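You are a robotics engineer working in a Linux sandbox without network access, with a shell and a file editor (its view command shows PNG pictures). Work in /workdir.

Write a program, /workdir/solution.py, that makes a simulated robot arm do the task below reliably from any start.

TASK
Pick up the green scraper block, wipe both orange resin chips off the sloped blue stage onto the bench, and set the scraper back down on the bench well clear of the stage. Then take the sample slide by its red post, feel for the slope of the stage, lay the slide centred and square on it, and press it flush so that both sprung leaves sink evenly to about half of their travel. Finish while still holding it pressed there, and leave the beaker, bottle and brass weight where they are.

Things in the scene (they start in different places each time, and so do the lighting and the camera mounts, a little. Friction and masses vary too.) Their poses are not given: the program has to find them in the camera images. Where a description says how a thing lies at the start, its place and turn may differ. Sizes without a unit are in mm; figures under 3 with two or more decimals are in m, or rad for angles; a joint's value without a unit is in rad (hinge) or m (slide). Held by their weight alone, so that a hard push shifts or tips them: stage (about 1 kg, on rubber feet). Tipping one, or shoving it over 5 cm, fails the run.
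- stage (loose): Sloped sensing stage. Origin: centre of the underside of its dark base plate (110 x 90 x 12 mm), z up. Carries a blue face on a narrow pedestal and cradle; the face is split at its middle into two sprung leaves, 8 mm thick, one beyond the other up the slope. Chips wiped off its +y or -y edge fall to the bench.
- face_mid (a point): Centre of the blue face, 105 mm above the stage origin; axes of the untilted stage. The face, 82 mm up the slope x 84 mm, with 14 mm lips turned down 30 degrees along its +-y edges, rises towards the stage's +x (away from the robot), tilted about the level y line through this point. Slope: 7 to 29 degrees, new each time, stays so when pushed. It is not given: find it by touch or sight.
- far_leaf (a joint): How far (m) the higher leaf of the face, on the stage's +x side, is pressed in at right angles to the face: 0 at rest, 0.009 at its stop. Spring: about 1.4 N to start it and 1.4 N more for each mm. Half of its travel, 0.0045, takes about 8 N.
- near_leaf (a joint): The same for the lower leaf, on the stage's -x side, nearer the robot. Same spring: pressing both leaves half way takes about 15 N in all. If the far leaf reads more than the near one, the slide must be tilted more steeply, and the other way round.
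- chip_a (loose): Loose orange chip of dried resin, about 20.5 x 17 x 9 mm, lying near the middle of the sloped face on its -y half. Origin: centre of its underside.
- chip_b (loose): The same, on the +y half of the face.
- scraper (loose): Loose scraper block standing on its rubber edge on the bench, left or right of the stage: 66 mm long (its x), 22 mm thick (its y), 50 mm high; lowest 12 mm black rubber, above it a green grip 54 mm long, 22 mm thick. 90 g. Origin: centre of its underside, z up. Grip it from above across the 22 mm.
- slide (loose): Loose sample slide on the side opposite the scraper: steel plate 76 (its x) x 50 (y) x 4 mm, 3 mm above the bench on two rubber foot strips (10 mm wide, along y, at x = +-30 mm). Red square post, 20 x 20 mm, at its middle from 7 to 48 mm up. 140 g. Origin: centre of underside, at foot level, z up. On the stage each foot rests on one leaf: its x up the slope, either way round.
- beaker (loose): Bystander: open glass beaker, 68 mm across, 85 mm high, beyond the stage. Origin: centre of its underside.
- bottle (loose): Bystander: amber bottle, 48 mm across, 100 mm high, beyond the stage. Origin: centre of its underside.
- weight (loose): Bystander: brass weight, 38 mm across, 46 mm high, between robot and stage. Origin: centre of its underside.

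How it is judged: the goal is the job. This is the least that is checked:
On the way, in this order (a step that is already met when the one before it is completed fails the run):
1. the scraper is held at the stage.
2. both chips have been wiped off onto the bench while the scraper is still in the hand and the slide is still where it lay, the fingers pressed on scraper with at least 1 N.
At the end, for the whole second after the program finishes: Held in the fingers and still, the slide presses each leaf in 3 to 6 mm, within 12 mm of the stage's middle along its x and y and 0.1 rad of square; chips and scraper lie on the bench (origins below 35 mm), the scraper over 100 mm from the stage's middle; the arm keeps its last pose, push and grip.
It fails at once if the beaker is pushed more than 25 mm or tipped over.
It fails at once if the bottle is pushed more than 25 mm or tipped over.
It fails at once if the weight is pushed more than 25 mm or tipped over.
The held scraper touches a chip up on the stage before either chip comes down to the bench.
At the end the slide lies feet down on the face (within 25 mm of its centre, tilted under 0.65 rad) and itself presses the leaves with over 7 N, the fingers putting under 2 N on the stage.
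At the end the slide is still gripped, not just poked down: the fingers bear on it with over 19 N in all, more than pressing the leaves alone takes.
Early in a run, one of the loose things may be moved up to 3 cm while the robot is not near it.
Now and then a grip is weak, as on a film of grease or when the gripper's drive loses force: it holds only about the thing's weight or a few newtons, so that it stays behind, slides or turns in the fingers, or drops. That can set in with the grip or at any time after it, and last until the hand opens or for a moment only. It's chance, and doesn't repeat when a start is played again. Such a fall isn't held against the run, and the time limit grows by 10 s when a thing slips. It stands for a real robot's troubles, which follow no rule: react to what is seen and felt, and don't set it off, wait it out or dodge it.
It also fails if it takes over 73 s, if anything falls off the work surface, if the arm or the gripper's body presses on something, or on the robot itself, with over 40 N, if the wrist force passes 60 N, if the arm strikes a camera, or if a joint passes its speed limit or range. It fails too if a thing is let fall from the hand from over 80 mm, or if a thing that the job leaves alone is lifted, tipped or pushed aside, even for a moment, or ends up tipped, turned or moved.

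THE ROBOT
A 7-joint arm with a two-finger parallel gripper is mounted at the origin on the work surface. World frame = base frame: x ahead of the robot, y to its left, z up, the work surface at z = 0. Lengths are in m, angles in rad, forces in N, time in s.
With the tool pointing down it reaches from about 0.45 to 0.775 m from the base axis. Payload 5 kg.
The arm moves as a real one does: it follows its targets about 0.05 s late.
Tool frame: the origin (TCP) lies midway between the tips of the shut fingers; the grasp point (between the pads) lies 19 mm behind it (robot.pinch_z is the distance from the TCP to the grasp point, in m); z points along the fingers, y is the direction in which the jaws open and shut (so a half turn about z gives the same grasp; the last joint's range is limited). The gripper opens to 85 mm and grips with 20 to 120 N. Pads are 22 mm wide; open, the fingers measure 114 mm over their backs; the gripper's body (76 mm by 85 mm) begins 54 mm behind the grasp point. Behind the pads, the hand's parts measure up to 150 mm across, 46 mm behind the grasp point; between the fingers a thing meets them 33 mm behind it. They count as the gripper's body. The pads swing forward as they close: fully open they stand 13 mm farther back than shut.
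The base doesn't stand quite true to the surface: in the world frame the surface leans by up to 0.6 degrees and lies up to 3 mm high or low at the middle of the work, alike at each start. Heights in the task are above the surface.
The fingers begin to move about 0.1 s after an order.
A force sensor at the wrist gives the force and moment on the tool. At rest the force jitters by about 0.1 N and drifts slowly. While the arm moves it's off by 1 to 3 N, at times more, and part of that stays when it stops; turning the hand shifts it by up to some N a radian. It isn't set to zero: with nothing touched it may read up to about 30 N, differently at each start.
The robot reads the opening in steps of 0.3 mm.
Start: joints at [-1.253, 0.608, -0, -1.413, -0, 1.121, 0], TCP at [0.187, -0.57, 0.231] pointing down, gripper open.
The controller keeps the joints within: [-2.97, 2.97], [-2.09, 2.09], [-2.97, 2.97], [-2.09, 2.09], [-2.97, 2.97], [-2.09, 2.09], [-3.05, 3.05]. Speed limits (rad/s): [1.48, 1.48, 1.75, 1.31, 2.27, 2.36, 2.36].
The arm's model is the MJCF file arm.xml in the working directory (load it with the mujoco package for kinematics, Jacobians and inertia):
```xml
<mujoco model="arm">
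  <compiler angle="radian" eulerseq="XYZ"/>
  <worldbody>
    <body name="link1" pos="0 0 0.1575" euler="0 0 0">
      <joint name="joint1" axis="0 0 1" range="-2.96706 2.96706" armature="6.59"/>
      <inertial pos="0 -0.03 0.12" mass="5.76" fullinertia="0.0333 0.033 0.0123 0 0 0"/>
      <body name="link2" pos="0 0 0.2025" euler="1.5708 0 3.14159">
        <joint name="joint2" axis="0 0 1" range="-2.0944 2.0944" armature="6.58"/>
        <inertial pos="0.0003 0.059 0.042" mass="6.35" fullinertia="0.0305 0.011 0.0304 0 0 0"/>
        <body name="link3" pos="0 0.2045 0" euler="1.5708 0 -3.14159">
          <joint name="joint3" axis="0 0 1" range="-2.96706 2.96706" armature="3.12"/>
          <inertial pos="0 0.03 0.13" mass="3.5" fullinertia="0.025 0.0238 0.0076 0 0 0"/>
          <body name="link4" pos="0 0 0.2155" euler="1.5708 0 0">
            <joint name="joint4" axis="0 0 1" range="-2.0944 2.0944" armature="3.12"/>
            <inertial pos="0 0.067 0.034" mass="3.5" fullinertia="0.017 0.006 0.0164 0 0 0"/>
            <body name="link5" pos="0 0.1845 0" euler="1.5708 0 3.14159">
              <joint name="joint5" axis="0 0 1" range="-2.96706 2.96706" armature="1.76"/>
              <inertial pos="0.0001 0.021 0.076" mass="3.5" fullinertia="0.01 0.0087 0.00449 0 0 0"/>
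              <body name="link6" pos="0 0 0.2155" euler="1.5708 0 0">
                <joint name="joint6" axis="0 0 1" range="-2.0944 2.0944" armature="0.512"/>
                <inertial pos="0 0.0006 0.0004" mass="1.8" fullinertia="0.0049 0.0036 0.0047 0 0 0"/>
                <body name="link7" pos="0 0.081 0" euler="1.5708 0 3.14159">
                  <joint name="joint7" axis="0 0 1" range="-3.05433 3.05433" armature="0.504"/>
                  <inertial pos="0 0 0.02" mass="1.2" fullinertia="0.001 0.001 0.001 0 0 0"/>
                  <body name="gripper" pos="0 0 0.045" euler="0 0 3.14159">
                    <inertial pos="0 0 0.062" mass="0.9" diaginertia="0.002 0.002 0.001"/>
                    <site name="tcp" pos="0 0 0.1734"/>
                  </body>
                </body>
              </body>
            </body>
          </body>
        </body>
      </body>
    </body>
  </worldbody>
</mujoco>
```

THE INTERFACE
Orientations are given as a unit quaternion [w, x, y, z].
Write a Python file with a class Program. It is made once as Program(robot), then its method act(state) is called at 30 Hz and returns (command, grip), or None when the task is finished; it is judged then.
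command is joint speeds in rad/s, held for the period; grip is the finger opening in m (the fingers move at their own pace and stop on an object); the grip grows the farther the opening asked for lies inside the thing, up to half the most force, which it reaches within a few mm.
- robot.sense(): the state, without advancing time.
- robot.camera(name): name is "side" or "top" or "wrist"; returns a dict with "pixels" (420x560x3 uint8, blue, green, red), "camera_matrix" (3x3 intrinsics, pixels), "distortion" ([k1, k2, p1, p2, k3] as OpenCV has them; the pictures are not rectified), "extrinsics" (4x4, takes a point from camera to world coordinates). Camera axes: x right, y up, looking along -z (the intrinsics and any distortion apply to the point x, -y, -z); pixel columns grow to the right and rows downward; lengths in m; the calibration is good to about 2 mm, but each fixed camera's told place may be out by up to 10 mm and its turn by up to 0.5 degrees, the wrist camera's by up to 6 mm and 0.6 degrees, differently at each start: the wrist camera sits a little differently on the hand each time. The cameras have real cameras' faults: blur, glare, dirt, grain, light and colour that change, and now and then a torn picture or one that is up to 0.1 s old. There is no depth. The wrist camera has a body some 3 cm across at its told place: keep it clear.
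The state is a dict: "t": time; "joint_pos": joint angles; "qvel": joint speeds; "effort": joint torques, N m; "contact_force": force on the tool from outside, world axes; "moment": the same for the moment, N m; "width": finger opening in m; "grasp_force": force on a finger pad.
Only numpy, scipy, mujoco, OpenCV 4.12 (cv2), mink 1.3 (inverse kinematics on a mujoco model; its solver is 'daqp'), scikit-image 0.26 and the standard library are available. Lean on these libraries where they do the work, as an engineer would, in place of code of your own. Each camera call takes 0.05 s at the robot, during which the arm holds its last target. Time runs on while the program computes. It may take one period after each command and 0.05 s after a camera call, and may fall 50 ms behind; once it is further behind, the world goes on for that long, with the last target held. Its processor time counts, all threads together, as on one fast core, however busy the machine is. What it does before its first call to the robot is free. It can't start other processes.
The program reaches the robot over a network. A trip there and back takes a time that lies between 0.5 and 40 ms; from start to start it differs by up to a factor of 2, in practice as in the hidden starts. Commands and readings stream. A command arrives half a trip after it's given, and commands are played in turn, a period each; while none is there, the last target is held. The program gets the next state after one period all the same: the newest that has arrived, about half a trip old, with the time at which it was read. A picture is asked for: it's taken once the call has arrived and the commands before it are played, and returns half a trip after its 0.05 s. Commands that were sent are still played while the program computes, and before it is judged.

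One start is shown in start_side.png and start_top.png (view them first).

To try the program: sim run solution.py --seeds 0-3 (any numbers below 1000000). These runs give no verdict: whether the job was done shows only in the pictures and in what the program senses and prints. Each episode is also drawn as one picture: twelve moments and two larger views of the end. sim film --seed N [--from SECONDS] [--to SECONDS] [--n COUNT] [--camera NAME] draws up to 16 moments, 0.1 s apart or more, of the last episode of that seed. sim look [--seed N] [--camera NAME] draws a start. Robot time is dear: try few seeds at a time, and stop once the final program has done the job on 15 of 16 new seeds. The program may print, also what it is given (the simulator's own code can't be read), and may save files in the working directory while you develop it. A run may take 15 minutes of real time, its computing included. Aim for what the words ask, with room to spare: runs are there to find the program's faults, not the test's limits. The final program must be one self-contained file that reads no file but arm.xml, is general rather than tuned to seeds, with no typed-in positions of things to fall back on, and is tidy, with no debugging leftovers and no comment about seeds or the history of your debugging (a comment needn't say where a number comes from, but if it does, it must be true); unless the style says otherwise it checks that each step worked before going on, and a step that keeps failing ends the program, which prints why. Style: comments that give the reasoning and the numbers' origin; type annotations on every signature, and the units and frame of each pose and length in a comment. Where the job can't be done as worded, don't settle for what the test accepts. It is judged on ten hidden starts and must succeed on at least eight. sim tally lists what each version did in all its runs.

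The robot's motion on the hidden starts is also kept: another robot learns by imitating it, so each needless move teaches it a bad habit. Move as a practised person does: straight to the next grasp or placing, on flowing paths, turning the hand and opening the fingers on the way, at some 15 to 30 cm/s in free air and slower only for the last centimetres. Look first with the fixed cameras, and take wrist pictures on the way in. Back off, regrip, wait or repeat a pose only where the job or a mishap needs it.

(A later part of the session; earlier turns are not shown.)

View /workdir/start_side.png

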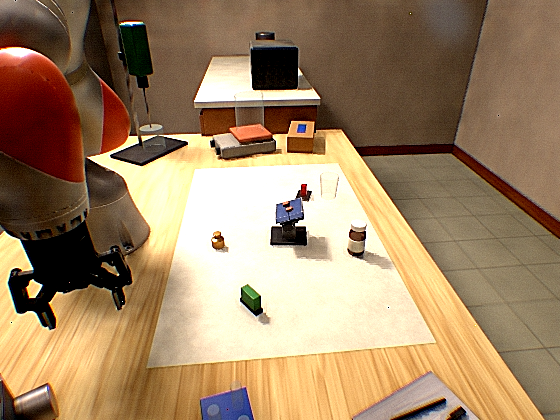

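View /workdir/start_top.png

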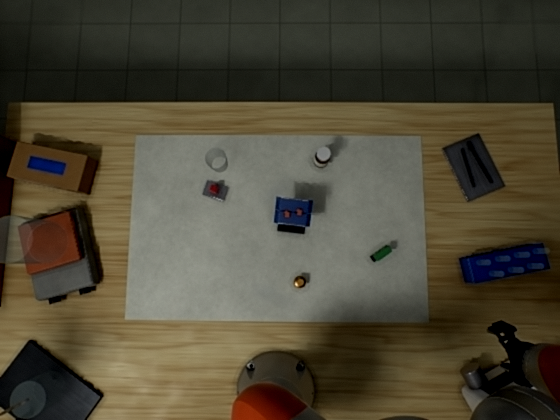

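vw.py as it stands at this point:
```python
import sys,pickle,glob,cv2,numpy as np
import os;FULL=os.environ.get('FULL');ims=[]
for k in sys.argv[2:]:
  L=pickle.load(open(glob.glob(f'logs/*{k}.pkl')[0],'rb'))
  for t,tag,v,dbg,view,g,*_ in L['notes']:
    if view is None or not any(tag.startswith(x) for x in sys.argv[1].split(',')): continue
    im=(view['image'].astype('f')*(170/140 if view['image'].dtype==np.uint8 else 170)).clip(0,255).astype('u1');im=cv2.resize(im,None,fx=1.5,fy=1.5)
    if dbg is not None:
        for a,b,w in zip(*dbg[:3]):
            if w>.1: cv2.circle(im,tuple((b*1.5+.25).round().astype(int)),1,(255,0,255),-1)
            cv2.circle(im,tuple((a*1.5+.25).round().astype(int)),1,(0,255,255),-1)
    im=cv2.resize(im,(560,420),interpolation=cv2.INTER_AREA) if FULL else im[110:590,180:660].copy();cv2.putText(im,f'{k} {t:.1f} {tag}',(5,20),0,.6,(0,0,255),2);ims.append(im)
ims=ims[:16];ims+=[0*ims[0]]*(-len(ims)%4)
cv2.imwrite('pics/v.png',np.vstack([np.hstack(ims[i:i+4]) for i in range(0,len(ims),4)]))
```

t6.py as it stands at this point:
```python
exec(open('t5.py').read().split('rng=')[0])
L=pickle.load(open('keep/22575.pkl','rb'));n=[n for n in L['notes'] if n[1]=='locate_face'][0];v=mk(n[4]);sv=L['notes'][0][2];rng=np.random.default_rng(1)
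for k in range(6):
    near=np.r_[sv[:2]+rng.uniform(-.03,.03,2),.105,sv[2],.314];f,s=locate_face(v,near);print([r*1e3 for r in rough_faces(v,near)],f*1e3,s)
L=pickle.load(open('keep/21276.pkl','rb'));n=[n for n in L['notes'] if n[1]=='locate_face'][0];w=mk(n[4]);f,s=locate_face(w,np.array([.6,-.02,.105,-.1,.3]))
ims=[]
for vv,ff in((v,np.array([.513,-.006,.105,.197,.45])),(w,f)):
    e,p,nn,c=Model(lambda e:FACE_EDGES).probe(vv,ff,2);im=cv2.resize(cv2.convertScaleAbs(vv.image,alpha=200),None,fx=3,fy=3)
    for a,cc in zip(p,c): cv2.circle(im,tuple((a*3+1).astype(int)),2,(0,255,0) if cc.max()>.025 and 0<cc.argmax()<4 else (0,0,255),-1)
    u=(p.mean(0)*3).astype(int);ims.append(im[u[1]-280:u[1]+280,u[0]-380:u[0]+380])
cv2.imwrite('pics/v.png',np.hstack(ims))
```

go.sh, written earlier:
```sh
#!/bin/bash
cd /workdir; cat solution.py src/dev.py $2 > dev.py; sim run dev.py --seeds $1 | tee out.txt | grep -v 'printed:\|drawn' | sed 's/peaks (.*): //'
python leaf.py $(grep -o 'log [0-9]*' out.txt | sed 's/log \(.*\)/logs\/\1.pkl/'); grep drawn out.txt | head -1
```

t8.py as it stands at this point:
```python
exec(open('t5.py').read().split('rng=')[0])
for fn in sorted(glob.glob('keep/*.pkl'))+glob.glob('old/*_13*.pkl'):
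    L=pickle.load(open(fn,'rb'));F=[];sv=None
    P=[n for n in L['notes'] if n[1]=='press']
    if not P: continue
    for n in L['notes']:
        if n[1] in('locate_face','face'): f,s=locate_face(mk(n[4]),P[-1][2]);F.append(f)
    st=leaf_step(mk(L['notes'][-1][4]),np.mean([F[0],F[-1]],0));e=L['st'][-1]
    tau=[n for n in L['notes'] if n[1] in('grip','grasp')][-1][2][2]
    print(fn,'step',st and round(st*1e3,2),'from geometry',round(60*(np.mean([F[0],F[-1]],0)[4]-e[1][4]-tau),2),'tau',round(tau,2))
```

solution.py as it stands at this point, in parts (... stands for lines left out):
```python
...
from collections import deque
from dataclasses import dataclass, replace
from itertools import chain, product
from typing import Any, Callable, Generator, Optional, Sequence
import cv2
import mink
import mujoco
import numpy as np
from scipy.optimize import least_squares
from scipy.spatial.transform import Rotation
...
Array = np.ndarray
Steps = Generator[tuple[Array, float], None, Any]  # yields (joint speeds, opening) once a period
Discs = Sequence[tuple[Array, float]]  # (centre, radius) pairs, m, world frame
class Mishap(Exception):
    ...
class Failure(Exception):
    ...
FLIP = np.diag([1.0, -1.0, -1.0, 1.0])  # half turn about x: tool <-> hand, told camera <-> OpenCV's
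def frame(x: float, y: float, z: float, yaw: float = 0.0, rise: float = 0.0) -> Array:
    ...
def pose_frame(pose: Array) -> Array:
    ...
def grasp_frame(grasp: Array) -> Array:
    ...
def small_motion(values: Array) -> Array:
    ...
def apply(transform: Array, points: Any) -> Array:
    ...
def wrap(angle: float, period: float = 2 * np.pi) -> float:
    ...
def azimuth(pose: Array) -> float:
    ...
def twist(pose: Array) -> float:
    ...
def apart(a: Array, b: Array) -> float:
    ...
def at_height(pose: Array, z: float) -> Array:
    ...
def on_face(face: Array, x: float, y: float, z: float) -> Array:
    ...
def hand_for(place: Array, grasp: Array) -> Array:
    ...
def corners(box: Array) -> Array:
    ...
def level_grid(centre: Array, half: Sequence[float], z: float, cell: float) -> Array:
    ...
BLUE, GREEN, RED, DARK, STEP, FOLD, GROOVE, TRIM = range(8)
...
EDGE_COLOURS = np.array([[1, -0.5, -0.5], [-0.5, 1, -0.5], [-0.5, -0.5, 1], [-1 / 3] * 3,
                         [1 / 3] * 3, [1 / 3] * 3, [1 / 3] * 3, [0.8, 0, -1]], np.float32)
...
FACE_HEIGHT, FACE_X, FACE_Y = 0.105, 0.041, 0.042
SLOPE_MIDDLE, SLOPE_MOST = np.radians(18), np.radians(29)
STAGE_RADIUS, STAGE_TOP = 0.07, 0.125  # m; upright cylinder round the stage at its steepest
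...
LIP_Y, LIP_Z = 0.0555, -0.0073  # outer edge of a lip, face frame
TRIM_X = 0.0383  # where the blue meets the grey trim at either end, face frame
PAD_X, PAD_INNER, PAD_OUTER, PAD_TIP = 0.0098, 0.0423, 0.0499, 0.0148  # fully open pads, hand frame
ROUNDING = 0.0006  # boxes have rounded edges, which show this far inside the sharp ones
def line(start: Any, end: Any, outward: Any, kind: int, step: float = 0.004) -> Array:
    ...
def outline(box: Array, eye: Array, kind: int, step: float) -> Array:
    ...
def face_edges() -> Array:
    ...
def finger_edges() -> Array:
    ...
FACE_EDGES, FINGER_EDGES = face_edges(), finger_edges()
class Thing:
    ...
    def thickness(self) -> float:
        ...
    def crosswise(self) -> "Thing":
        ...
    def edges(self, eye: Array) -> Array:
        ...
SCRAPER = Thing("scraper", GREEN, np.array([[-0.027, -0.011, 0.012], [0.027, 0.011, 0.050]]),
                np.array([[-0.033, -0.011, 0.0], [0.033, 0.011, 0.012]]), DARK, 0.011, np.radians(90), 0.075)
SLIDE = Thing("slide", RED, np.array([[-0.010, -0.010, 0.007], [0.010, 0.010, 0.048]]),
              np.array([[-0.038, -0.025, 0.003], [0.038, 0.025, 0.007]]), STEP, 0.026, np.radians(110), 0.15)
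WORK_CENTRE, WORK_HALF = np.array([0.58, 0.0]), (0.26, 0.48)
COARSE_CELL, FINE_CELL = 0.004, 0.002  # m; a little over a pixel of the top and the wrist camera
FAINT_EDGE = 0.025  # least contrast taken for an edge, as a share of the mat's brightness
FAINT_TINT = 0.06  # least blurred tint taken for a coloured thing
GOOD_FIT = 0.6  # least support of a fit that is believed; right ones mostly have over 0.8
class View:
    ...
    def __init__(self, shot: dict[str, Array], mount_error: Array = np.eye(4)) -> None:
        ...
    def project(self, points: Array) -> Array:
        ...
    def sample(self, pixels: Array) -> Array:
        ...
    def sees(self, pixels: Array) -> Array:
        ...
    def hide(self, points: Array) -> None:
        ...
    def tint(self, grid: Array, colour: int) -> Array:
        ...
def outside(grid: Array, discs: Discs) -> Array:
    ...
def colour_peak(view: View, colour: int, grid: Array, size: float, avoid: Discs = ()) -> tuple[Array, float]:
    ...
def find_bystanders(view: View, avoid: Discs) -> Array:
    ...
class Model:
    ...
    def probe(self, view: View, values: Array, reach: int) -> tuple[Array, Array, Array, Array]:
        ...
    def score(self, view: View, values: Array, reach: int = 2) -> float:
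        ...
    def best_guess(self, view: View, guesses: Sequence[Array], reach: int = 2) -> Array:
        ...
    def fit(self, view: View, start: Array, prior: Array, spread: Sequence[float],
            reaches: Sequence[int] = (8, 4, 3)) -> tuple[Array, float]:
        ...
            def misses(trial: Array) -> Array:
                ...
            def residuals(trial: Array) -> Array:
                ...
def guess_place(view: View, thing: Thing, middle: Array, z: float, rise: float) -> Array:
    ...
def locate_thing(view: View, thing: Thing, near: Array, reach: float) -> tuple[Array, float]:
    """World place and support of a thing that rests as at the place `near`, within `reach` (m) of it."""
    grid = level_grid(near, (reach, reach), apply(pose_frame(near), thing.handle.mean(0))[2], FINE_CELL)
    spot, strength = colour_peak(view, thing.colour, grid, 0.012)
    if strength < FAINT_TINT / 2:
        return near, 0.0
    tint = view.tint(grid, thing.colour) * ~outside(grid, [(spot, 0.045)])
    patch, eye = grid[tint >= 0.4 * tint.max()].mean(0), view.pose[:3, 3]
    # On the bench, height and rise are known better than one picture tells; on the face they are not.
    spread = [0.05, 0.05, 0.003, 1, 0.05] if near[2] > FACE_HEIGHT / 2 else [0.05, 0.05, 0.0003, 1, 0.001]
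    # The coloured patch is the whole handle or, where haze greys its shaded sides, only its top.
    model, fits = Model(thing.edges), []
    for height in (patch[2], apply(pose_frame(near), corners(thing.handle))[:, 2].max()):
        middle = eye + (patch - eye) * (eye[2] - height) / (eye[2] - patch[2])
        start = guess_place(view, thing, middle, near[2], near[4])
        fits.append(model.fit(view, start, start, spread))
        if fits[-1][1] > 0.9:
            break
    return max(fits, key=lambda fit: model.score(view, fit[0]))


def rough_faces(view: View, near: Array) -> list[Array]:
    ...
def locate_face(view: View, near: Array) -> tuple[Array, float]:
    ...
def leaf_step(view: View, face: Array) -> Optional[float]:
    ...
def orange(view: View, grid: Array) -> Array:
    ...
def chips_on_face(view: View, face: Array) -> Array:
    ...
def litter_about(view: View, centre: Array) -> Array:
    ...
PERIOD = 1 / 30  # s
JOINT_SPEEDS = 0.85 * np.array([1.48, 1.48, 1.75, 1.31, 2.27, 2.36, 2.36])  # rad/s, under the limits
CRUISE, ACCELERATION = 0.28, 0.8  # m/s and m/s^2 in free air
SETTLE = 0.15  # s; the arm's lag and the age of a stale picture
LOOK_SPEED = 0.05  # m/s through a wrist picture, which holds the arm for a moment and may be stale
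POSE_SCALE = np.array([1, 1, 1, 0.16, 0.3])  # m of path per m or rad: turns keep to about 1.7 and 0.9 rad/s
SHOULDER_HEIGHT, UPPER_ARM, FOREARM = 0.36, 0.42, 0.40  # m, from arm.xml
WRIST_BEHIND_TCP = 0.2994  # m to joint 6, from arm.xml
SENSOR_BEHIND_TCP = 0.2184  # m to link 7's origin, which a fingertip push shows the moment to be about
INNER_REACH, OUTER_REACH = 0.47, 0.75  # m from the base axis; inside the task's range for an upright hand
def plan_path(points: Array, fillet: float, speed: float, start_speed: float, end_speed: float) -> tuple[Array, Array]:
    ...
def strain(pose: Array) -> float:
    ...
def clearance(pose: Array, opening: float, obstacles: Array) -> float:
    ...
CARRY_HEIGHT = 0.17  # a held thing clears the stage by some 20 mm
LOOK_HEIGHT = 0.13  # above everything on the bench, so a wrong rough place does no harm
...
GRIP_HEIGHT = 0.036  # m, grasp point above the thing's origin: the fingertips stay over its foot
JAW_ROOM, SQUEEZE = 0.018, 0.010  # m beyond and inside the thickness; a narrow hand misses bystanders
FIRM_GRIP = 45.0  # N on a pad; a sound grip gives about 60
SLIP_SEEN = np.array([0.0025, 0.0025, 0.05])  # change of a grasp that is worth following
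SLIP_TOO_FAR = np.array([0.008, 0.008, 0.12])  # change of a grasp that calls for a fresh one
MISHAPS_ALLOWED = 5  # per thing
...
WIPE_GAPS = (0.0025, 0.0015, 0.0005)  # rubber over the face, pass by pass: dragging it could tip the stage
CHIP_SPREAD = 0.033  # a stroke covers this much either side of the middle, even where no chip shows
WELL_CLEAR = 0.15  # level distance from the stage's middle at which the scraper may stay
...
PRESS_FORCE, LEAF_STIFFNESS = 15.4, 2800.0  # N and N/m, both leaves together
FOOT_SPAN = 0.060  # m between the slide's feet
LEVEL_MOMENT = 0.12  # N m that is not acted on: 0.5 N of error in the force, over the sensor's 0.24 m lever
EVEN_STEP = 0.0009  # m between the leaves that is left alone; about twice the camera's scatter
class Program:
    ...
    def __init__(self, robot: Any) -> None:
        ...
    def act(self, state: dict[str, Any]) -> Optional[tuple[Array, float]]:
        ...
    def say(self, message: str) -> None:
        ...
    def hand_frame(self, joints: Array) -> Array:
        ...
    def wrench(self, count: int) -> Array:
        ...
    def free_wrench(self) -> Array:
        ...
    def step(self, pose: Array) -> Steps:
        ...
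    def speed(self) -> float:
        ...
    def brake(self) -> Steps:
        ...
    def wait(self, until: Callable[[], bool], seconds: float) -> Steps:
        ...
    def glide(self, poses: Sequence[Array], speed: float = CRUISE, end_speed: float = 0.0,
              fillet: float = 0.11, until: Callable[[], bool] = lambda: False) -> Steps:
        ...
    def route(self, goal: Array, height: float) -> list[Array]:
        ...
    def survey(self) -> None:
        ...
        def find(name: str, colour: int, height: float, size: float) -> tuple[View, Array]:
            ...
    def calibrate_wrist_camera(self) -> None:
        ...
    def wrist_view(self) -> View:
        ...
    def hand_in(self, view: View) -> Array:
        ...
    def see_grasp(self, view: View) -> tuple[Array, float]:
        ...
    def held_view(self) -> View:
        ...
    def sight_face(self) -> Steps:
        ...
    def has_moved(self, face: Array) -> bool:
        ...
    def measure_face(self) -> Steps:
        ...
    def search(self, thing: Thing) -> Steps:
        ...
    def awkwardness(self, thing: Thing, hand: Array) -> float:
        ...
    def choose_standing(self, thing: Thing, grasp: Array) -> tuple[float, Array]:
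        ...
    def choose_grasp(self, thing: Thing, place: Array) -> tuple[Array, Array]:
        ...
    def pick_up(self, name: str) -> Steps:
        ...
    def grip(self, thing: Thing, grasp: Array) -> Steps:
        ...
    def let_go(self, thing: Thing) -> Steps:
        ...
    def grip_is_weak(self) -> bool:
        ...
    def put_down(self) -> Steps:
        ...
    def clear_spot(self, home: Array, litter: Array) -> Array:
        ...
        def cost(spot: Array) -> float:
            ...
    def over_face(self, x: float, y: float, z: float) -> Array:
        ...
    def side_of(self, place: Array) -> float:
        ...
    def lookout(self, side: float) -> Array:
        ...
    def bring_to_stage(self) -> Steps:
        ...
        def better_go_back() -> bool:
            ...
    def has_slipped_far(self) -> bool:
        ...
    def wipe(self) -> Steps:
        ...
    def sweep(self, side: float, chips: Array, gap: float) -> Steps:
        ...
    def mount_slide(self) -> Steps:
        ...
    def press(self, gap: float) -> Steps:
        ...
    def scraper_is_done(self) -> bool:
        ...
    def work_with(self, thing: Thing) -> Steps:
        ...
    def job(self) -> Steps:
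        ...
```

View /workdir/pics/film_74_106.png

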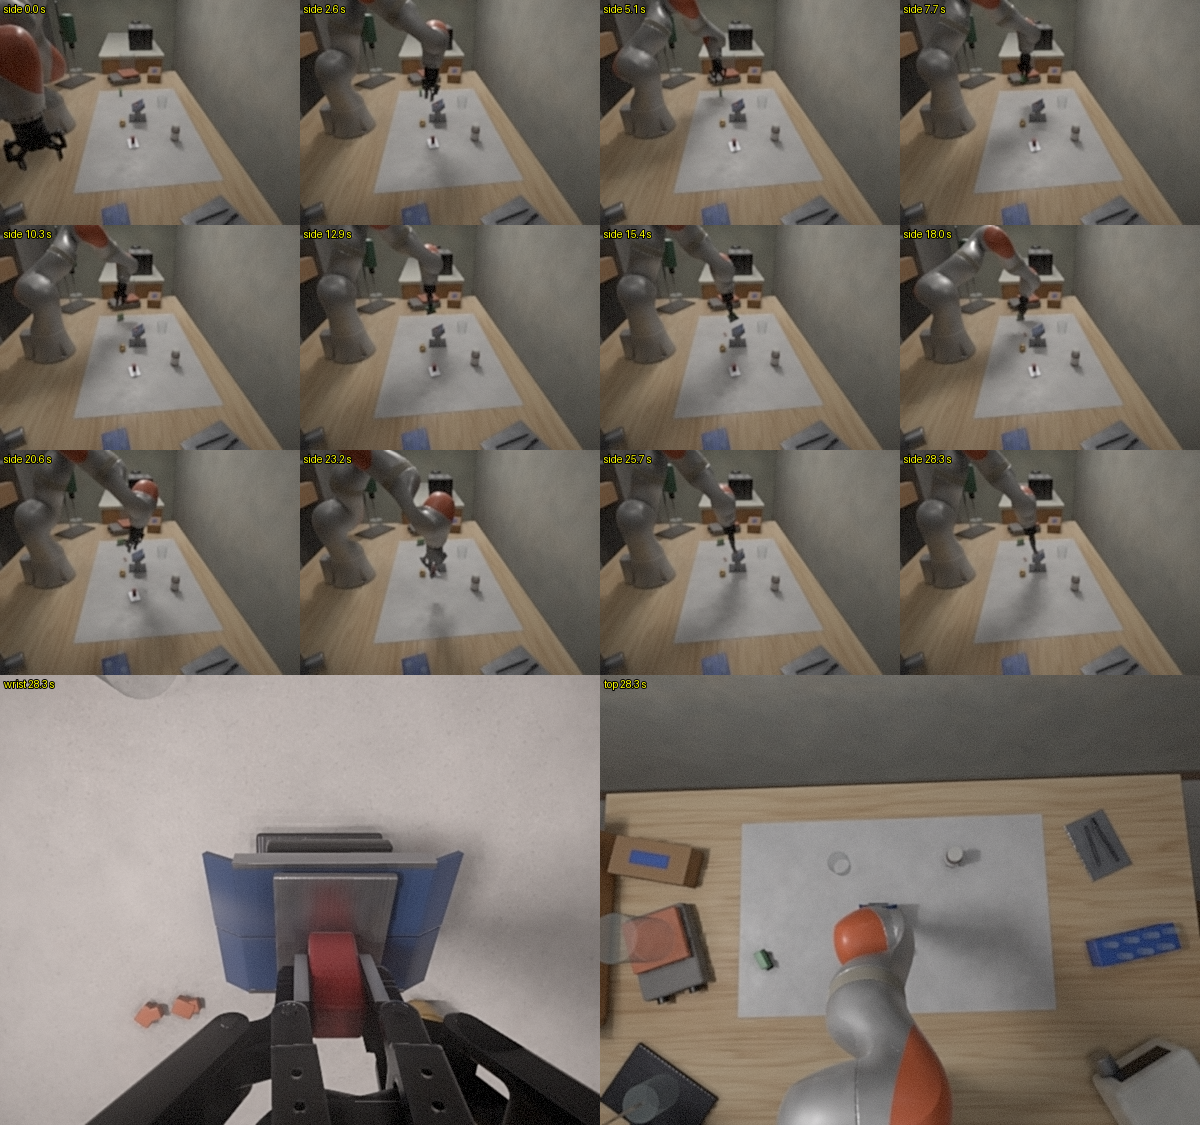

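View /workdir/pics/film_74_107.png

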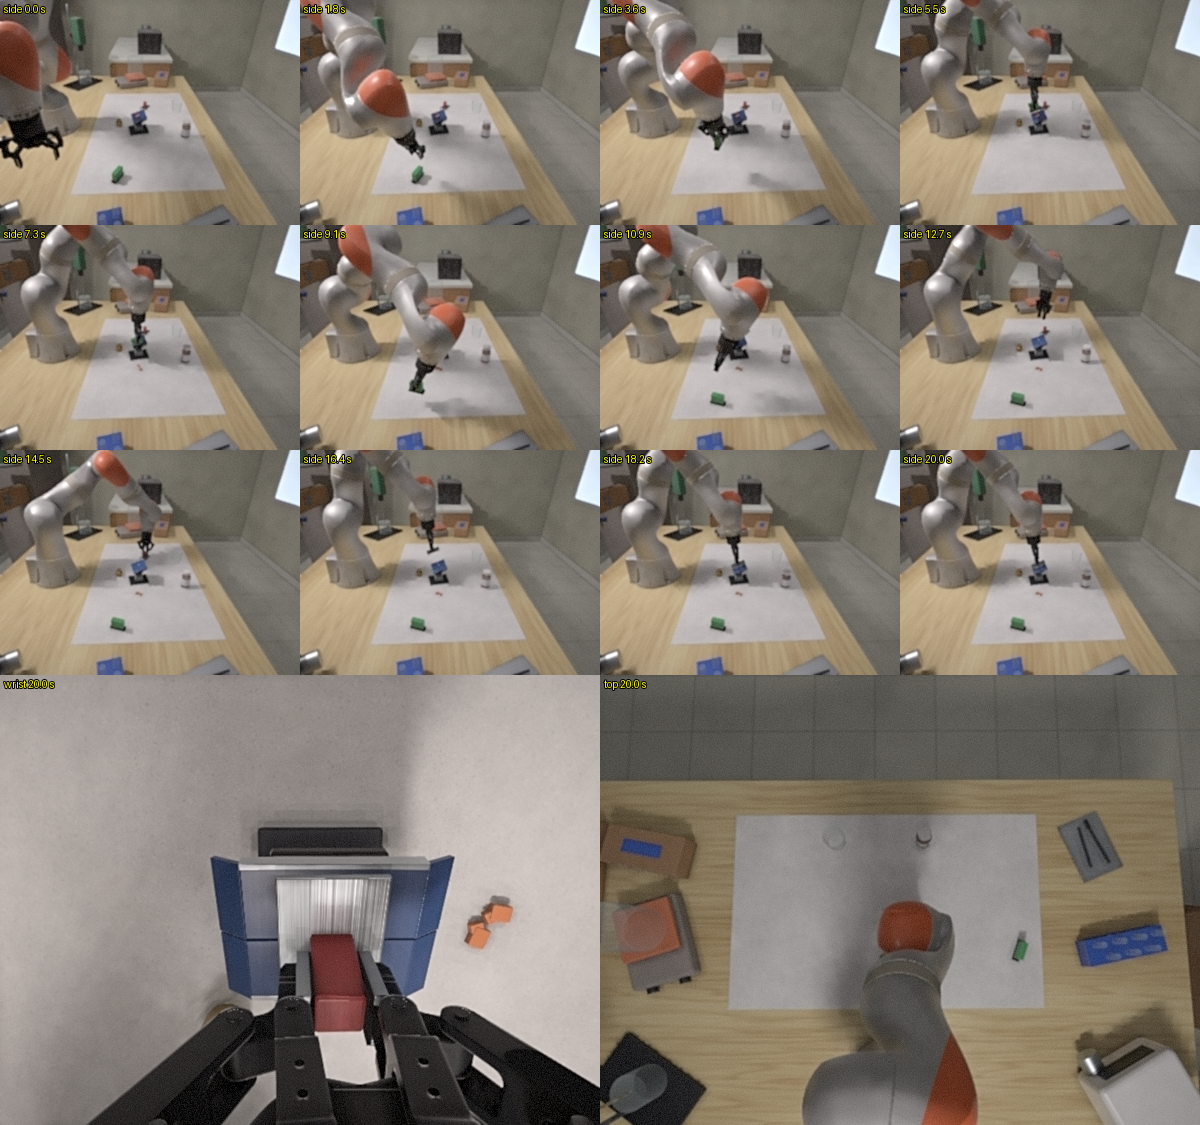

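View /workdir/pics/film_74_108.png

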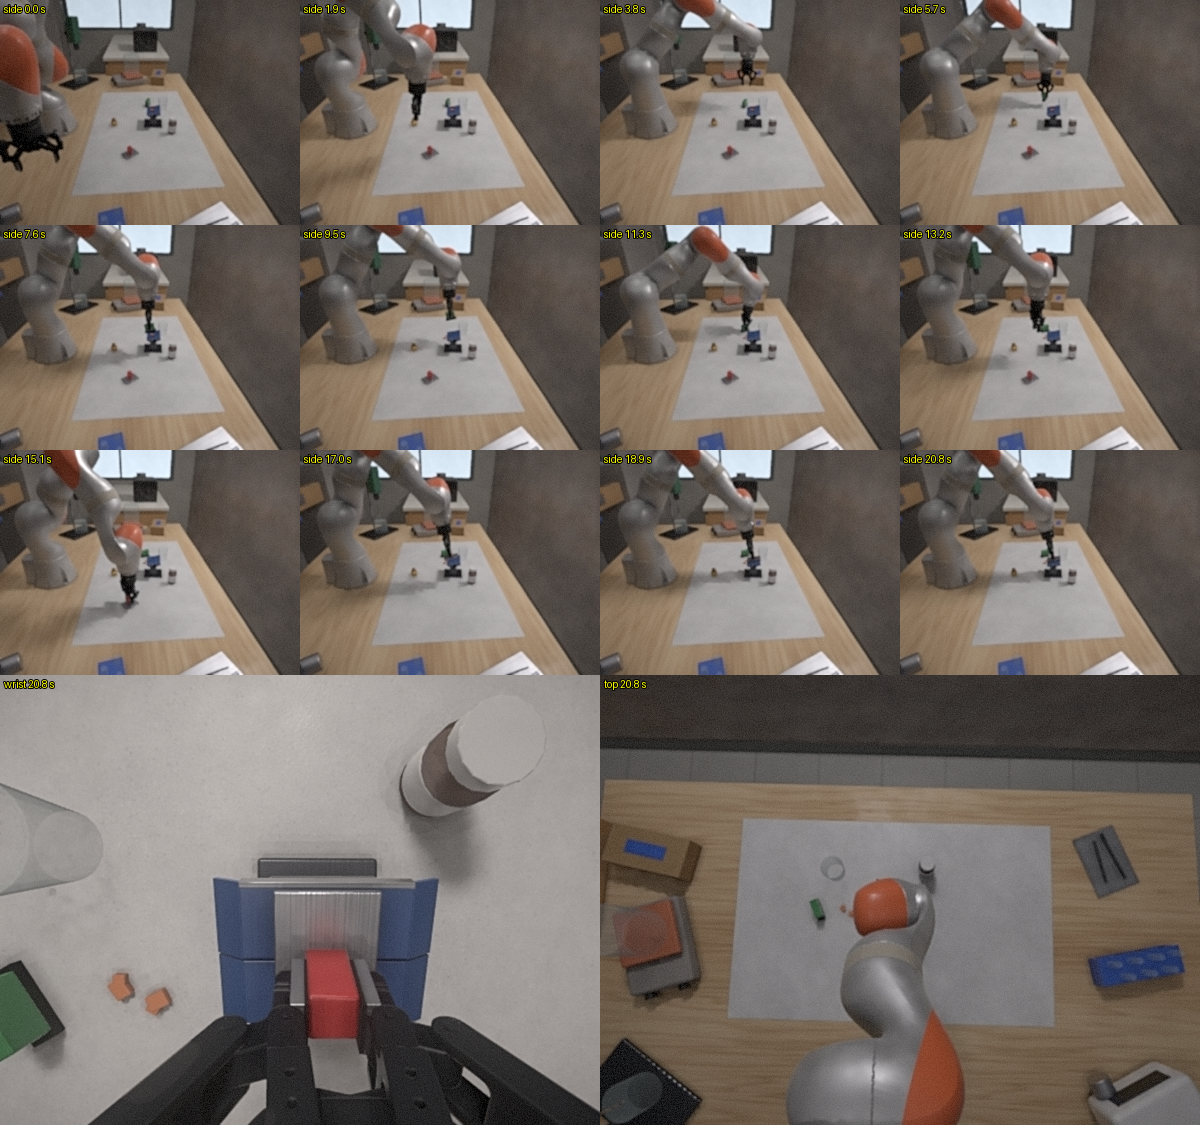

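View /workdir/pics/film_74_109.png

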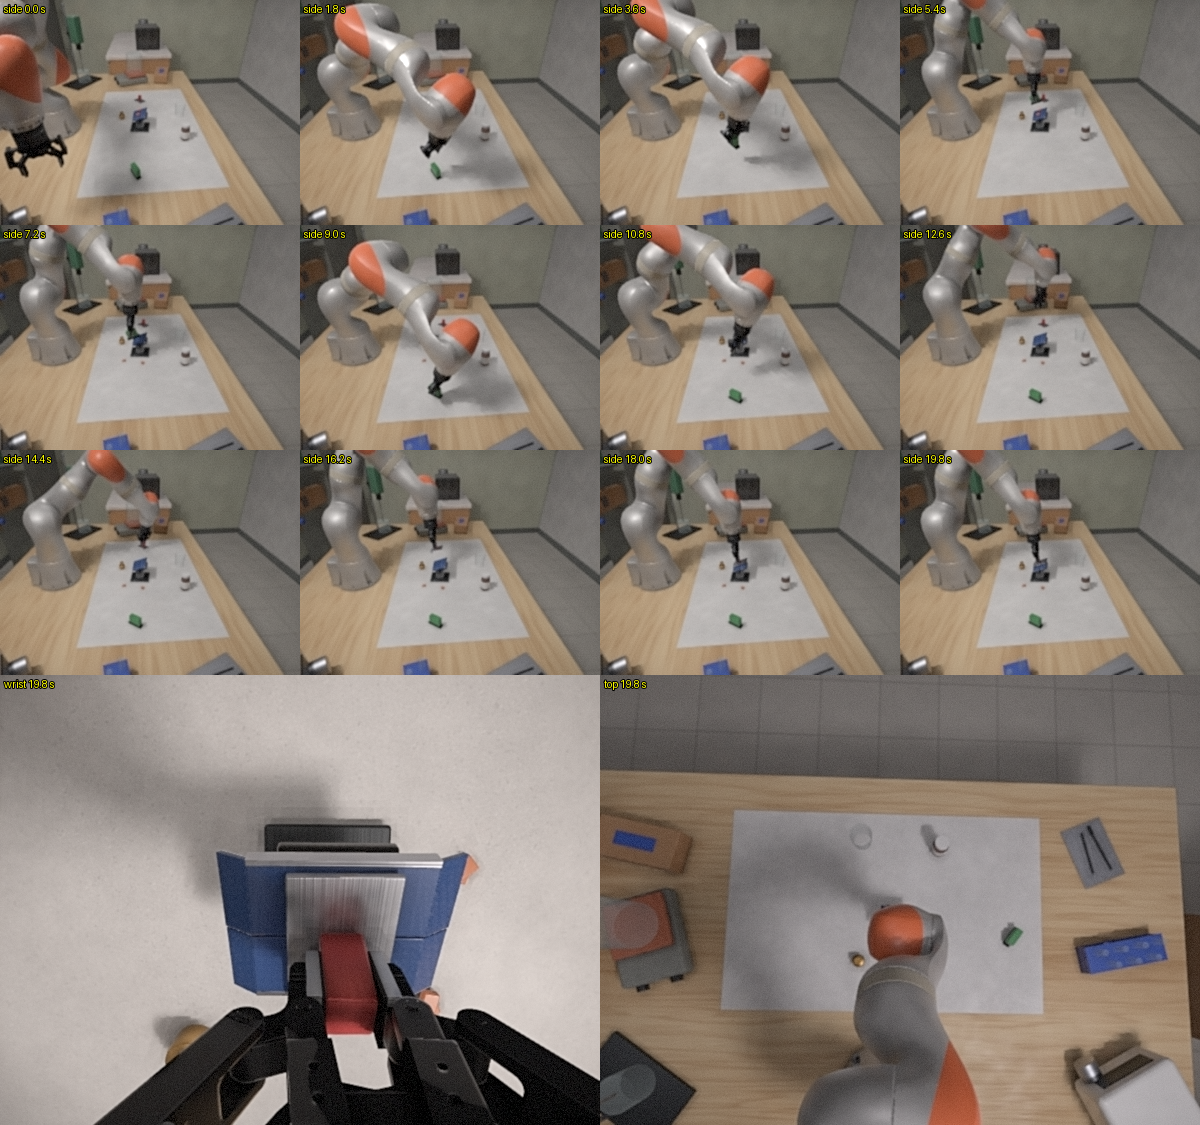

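```bash
cd /workdir && sim film --seed 104 --from 3.3 --to 4.8 --n 4 --camera wrist
```

```text
picture: /workdir/pics/part_2_104.png
```

View /workdir/pics/part_2_104.png

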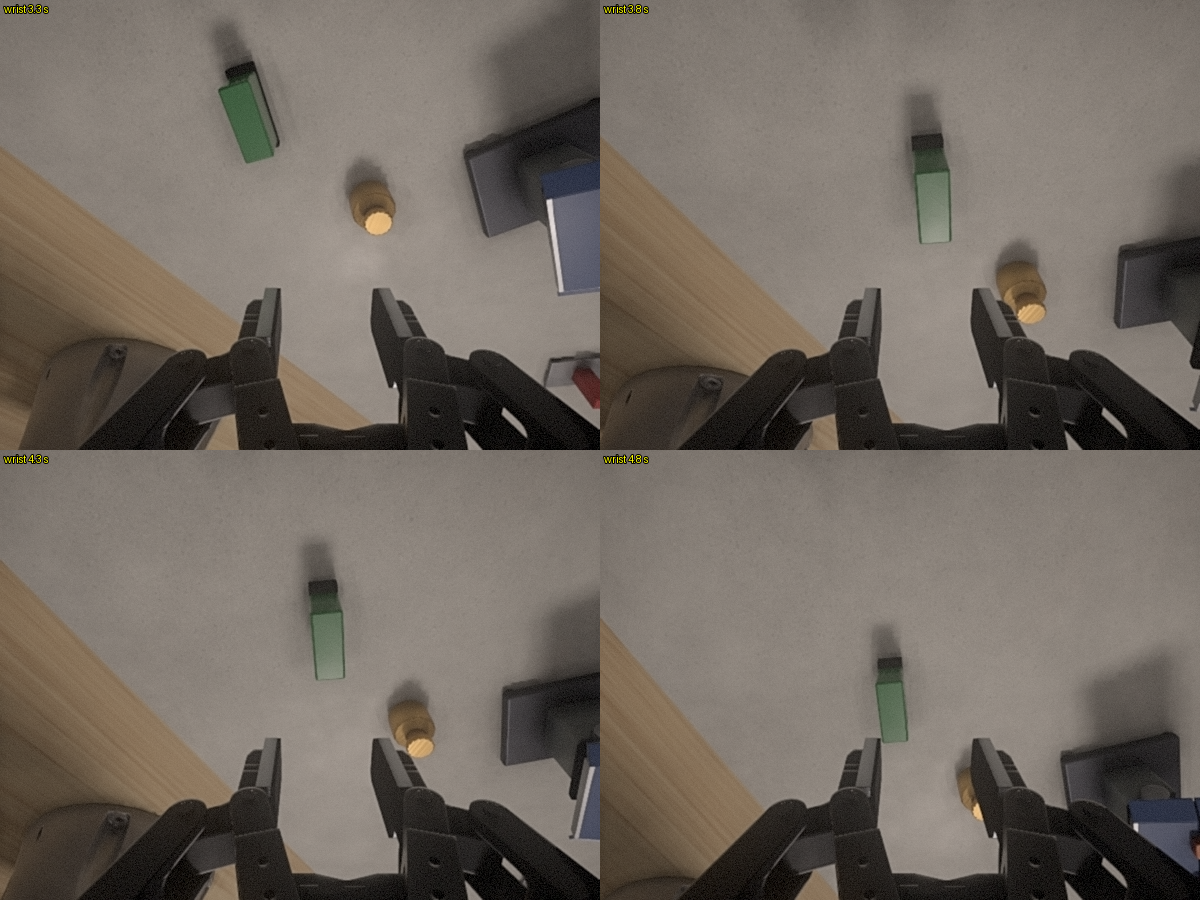

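```bash
cd /workdir && cat go.sh src/dev.py t5.py; ls keep | wc -l
```

```text
#!/bin/bash
cd /workdir; cat solution.py src/dev.py $2 > dev.py; sim run dev.py --seeds $1 | tee out.txt | grep -v 'printed:\|drawn' | sed 's/peaks (.*): //'
grep drawn out.txt | head -1

import pickle as _pk, os as _os, time as _tm, sys as _sys
np.set_printoptions(precision=1,suppress=True,linewidth=200)
_Base=Program;_P=[];_fit=Model.fit
def _vd(view):
    if not hasattr(view,'_i'): view._i=cv2.convertScaleAbs(view.image,alpha=140)
    return dict(image=view._i,pose=view.pose,matrix=view.matrix,distortion=view.distortion,hidden=view.hidden)
def _logfit(m,view,*a,**k):
    v,sup=_fit(m,view,*a,**k);s=_P[0];u=m.probe(view,v,1)[1]
    s.note(_sys._getframe(1).f_code.co_name,v,sup,(u,u,0*u[:,0]),view);return v,sup
Model.fit=_logfit
_ls=leaf_step
def leaf_step(v,f):
    r=_ls(v,f);print('   step',r and round(r*1e3,2));return r
class Program(_Base):
    def __init__(s,robot):
        s.L=dict(notes=[],st=[],txt=[]);_P.append(s); super().__init__(robot); s.id=f"{_os.getpid()}"; print('log',s.id)
    def note(s,tag,v,sup=None,dbg=None,view=None):
        s.L['txt'].append(f"{s.state['t']:.2f} {tag} {np.asarray(v)*1e3} {'' if sup is None else round(sup,2)}")
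        s.L['notes'].append((s.state['t'],tag,np.array(v),dbg,None if view is None else _vd(view),s.grasp.copy(),sup))
    def say(s,m): super().say(m); s.L['txt'].append(f"{s.state['t']:.2f} ** {m}")
    def press(s,gap):
        s.note('press',s.face);return (yield from super().press(gap))
    def grip(s,t,g):
        s.note('grip',np.r_[g,s.pose]);return (yield from super().grip(t,g))
    def sweep(s,side,chips,gap):
        s.note('sweep',np.r_[side/1e3,len(chips)/1e3,chips.min(0,initial=1),chips.max(0,initial=-1)]);return (yield from super().sweep(side,chips,gap))
    def survey(s):
        super().survey();s.note('survey',np.r_[s.face[[0,1,3]],s.resting['scraper'][1][[0,1,3]],s.resting['slide'][1][[0,1,3]],s.bystanders[:,:2].ravel()])
    def act(s,st):
        try: r=super().act(st)
        except Exception:
            import traceback; print(traceback.format_exc()); r=None
        s.L['st'].append((st,s.pose.copy(),s.opening,s.grasp.copy(),s.face.copy(),s.held and s.held.name))
        if r is None:
            s.note('end',s.pose,view=s.wrist_view());open(f'logs/{s.id}.txt','w').write('\n'.join(s.L['txt'])+'\n');_pk.dump(s.L,open(f'logs/{s.id}.pkl','wb'))
        return r
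import pickle,glob,sys,numpy as np,time
from solution import *
from leaf import mk as mk0
np.set_printoptions(precision=1,suppress=True,linewidth=200)
def mk(d):
    v=View.__new__(View);v.__dict__.update(d);v.image=v.image.astype('f')/(140 if v.image.dtype==np.uint8 else 1);return v
rng=np.random.default_rng(0);N=B=0;T=[]
for fn in sorted(glob.glob(sys.argv[1])):
    L=pickle.load(open(fn,'rb'));seen=set();sv=L['notes'][0][2]
    for n in L['notes']:
        if n[1] in('locate_face','locate_thing') and (n[0],n[1]) not in seen:
            seen.add((n[0],n[1]));v=mk(n[4]);R=[]
            for k in range(6):
                t=time.process_time()
                if n[1]=='locate_face': f,s=locate_face(v,np.r_[sv[:2]+rng.uniform(-.03,.03,2),.105,sv[2]+rng.uniform(-.1,.1),.314])
                else:
                    if n[2][4]>.1 or n[6]<.55: break
                    c=np.r_[n[2][:2]+rng.uniform(-.03,.03,2),0,0,0];f,s=max((locate_thing(v,th,c,.09) for th in(SCRAPER,SLIDE)),key=lambda a:a[1]);f[3]%=np.pi
                R.append(np.r_[f,s]);T.append(time.process_time()-t)
            if not R: continue
            R=np.array(R);sp=np.ptp(R,axis=0);N+=1
            if R[:,5].min()<.72 or sp[:3].max()>.002 or sp[3:5].max()>.025: B+=1;print(fn,round(n[0],1),n[1],np.median(R,0)*1e3,'spread',sp*1e3)
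print(N,B,np.percentile(T,[50,95]))
17
```

```bash
cd /workdir && cat > src/inj_stop.py <<'E'

def _stop(s,t): raise Failure('stop after first look')
Program.search=_stop
def _grip(s,t,g): raise Failure('stop at grip')
Program.grip=_grip
E
./go.sh 104 src/inj_stop.py; P=$(grep -o 'log [0-9]*' out.txt | cut -d' ' -f2); echo $P; cat logs/$P.txt; python vw.py locate_thing $P
```

```text
seed 104: ran (5.36 s, 0.06 s of it while the program computed)
  {'wrist_N': 2.86, 'joint_speed': 0.44}
    log 22572
      3.8 s: the scraper is not where it was seen
      4.0 s: giving up: stop after first look
1 run
seed 104 drawn, picture: /workdir/pics/film_75_104.png
22572
0.00 survey [ 532.7  -21.1 -255.2  388.   176.  1040.   476.  -296.  2600.   740.  -148.   696.   148.   568.    64. ] 
0.00 calibrate_wrist_camera [ 1.7  3.6 -2.4  0.2  0.4  0.8] 0.97
3.76 locate_thing [ 406.6  193.7    0.  1100.3   -0. ] 0.4
3.76 locate_thing [ 407.5  197.4    0.  1202.6   -0. ] 0.24
3.76 locate_thing [ 406.3  193.9    0.  1208.    -0. ] 0.27
3.76 locate_thing [ 408.6  199.5   -0.  1199.1   -0. ] 0.22
3.76 locate_thing [ 405.7  194.     0.  1180.    -0. ] 0.29
3.76 locate_thing [ 408.1  198.4    0.  1190.9   -0. ] 0.26
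3.76 ** the scraper is not where it was seen
4.01 ** giving up: stop after first look
4.01 end [ 385.7  172.1  129.7 1040.  -244.3]
```

View /workdir/pics/v.png

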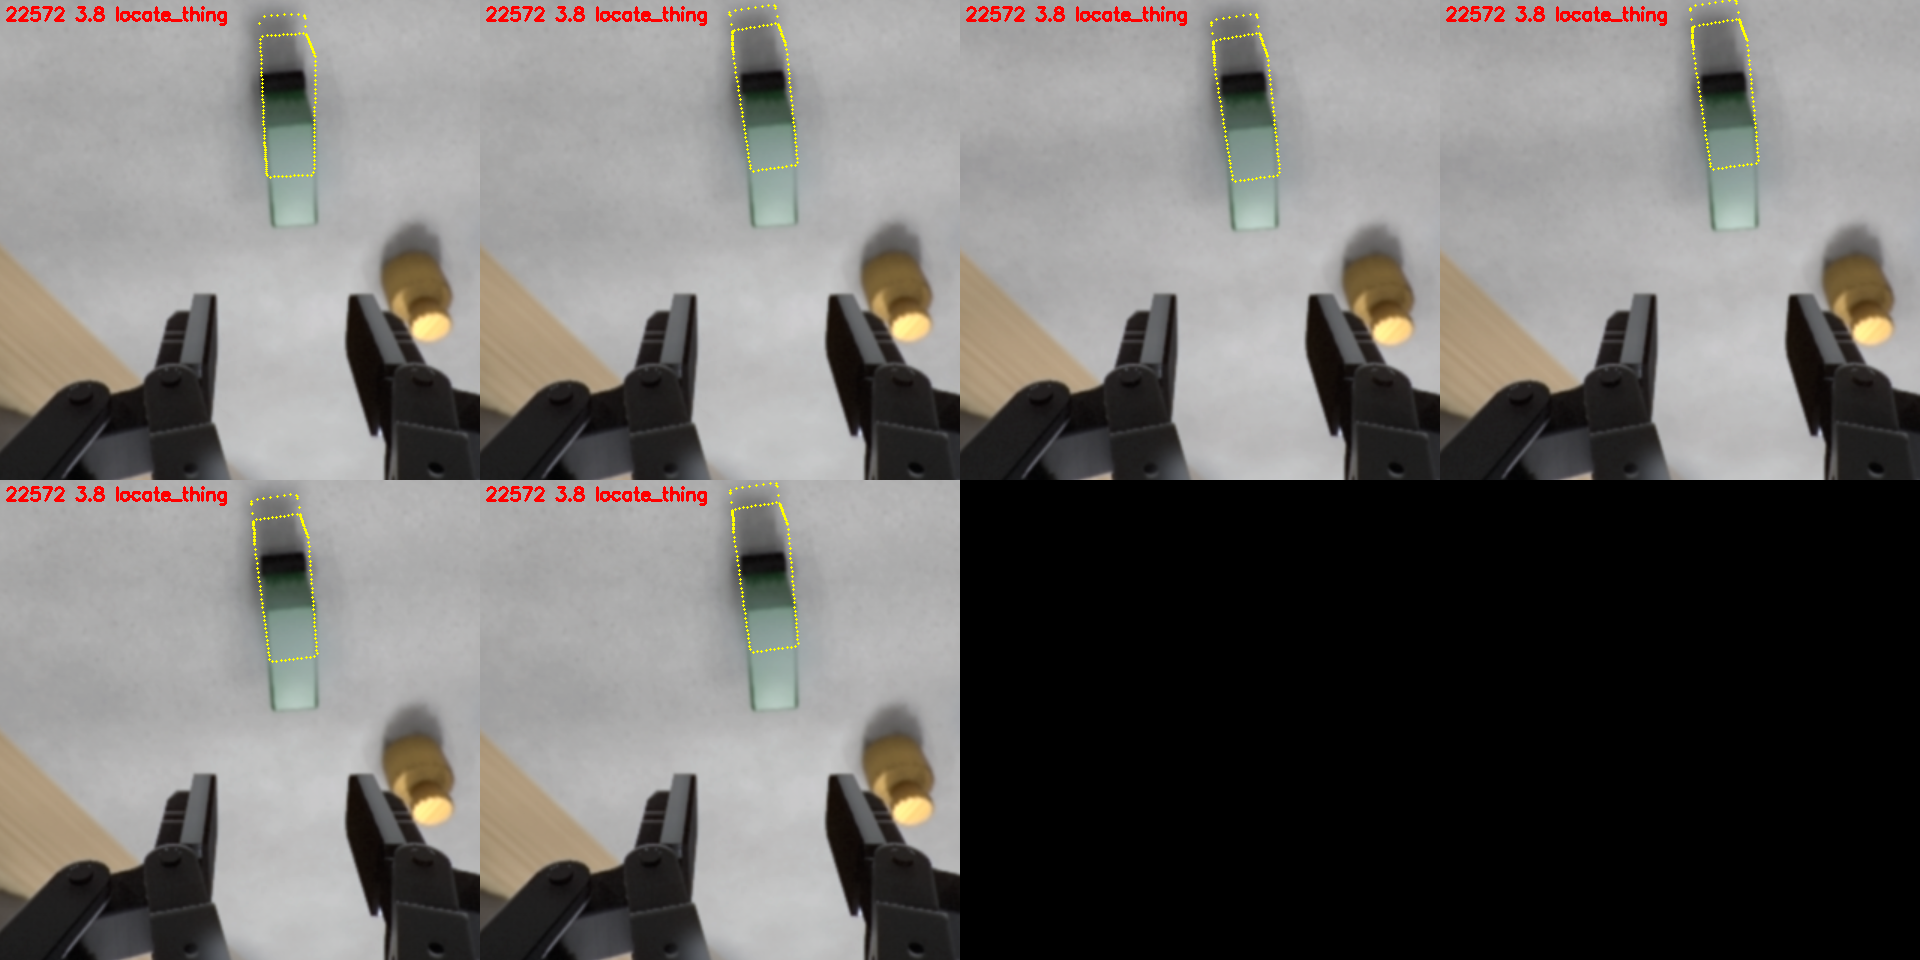

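```bash
cd /workdir && cp solution.py sol_prev.py && cp logs/22572.pkl keep/g104.pkl && python t5.py 'keep/*.pkl' > before.txt; python - <<'E'
s=open('solution.py').read()
a=s[s.index("    patch, eye = grid[tint >= 0.4 * tint.max()]"):s.index("        middle = eye + (patch - eye)")]
b='''    eye, top = view.pose[:3, 3], apply(pose_frame(near), corners(thing.handle))[:, 2].max()
    # On the bench, height and rise are known better than one picture tells; on the face they are not.
    spread = [0.05, 0.05, 0.003, 1, 0.05] if near[2] > FACE_HEIGHT / 2 else [0.05, 0.05, 0.0003, 1, 0.001]
    # The strongly coloured patch is the whole handle or, where haze greys its shaded sides, only its
    # top. Where glare pales the top, it takes the faint colour as well to make up the handle.
    model, fits = Model(thing.edges), []
    for share, height in ((0.4, spot[2]), (0.4, top), (0.12, spot[2])):
        patch = grid[tint >= share * tint.max()].mean(0)
'''
s=s.replace(a,b); open('solution.py','w').write(s)
E
python t5.py 'keep/*.pkl' > after.txt; cat before.txt; echo; cat after.txt
cat > t6.py <<'E'
import pickle,numpy as np,solution as S,sol_prev as P
np.set_printoptions(precision=1,suppress=True)
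L=pickle.load(open('keep/g104.pkl','rb'));rng=np.random.default_rng(0)
for n in L['notes'][2:8:2]:
  for M in (P,S):
    v=M.View.__new__(M.View);v.__dict__.update(n[4]);v.image=v.image.astype('f')/140
    for k in range(3):
        f,s=M.locate_thing(v,M.SCRAPER,np.r_[.388+rng.uniform(-.02,.02),.176+rng.uniform(-.02,.02),0,0,0],.09);print(M.__name__,f*1e3,round(s,2))
E
python t6.py
```

```text
keep/21276.pkl 8.1 locate_face [ 604.4  -23.6  104.8 -104.4  214.7  685.1] spread [0.  0.  0.  0.5 0.3 5.5]
keep/23819.pkl 14.1 locate_thing [ 537.9 -278.4   -0.  2063.2    0.1  726.6] spread [ 0.   0.   0.   1.2  0.  14.4]
keep/23821.pkl 7.4 locate_face [ 604.2  -23.8  105.3 -103.   210.5  806.6] spread [ 0.6  0.1  2.2  5.5  8.6 55.2]
keep/28930.pkl 14.0 locate_thing [ 537.9 -278.4   -0.  2063.     0.1  705. ] spread [ 0.   0.   0.   0.8  0.  14.4]
98 4 [0.  0.1]

keep/21276.pkl 8.1 locate_face [ 604.4  -23.6  104.8 -104.4  214.7  685.1] spread [0.  0.  0.  0.5 0.3 5.5]
keep/23819.pkl 14.1 locate_thing [ 537.9 -278.4   -0.  2062.5    0.1  723. ] spread [ 0.   0.   0.   0.6  0.  14.4]
keep/23821.pkl 7.4 locate_face [ 604.2  -23.8  105.3 -103.   210.5  806.6] spread [ 0.6  0.1  2.2  5.5  8.6 55.2]
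keep/28930.pkl 14.0 locate_thing [ 537.9 -278.4   -0.  2062.6    0.1  708.6] spread [ 0.   0.   0.   0.8  0.  14.4]
keep/28933.pkl 4.0 locate_thing [ 363.1  324.6    0.1 2717.6   -0.   785.2] spread [  1.8   0.8   0.    1.    0.  101.6]
98 5 [0.  0.1]
sol_prev [ 406.8  193.8    0.  1098.9   -0. ] 0.39
sol_prev [ 406.8  193.9    0.  1099.9   -0. ] 0.39
sol_prev [ 406.8  193.9    0.  1099.    -0. ] 0.38
solution [ 394.6  169.3    0.1 1123.8    0. ] 0.83
solution [ 394.5  169.3    0.1 1124.2    0. ] 0.82
solution [ 394.6  169.3    0.1 1123.8    0. ] 0.83
sol_prev [ 406.3  194.4    0.  1204.3   -0. ] 0.25
sol_prev [ 406.4  194.6    0.  1203.3   -0. ] 0.28
sol_prev [ 406.2  194.3    0.  1204.4   -0. ] 0.25
solution [ 394.6  169.3    0.1 1126.7    0. ] 0.86
solution [ 394.6  169.4    0.1 1126.7    0. ] 0.87
solution [ 394.6  169.4    0.1 1126.8    0. ] 0.88
sol_prev [ 405.7  193.9    0.  1178.    -0. ] 0.27
sol_prev [ 405.6  194.     0.  1177.3   -0. ] 0.25
sol_prev [ 405.6  193.9    0.  1176.6   -0. ] 0.25
solution [ 394.6  169.3    0.1 1125.9    0. ] 0.85
solution [ 394.6  169.3    0.1 1125.7    0. ] 0.85
solution [ 394.6  169.3    0.1 1125.9    0. ] 0.85
```

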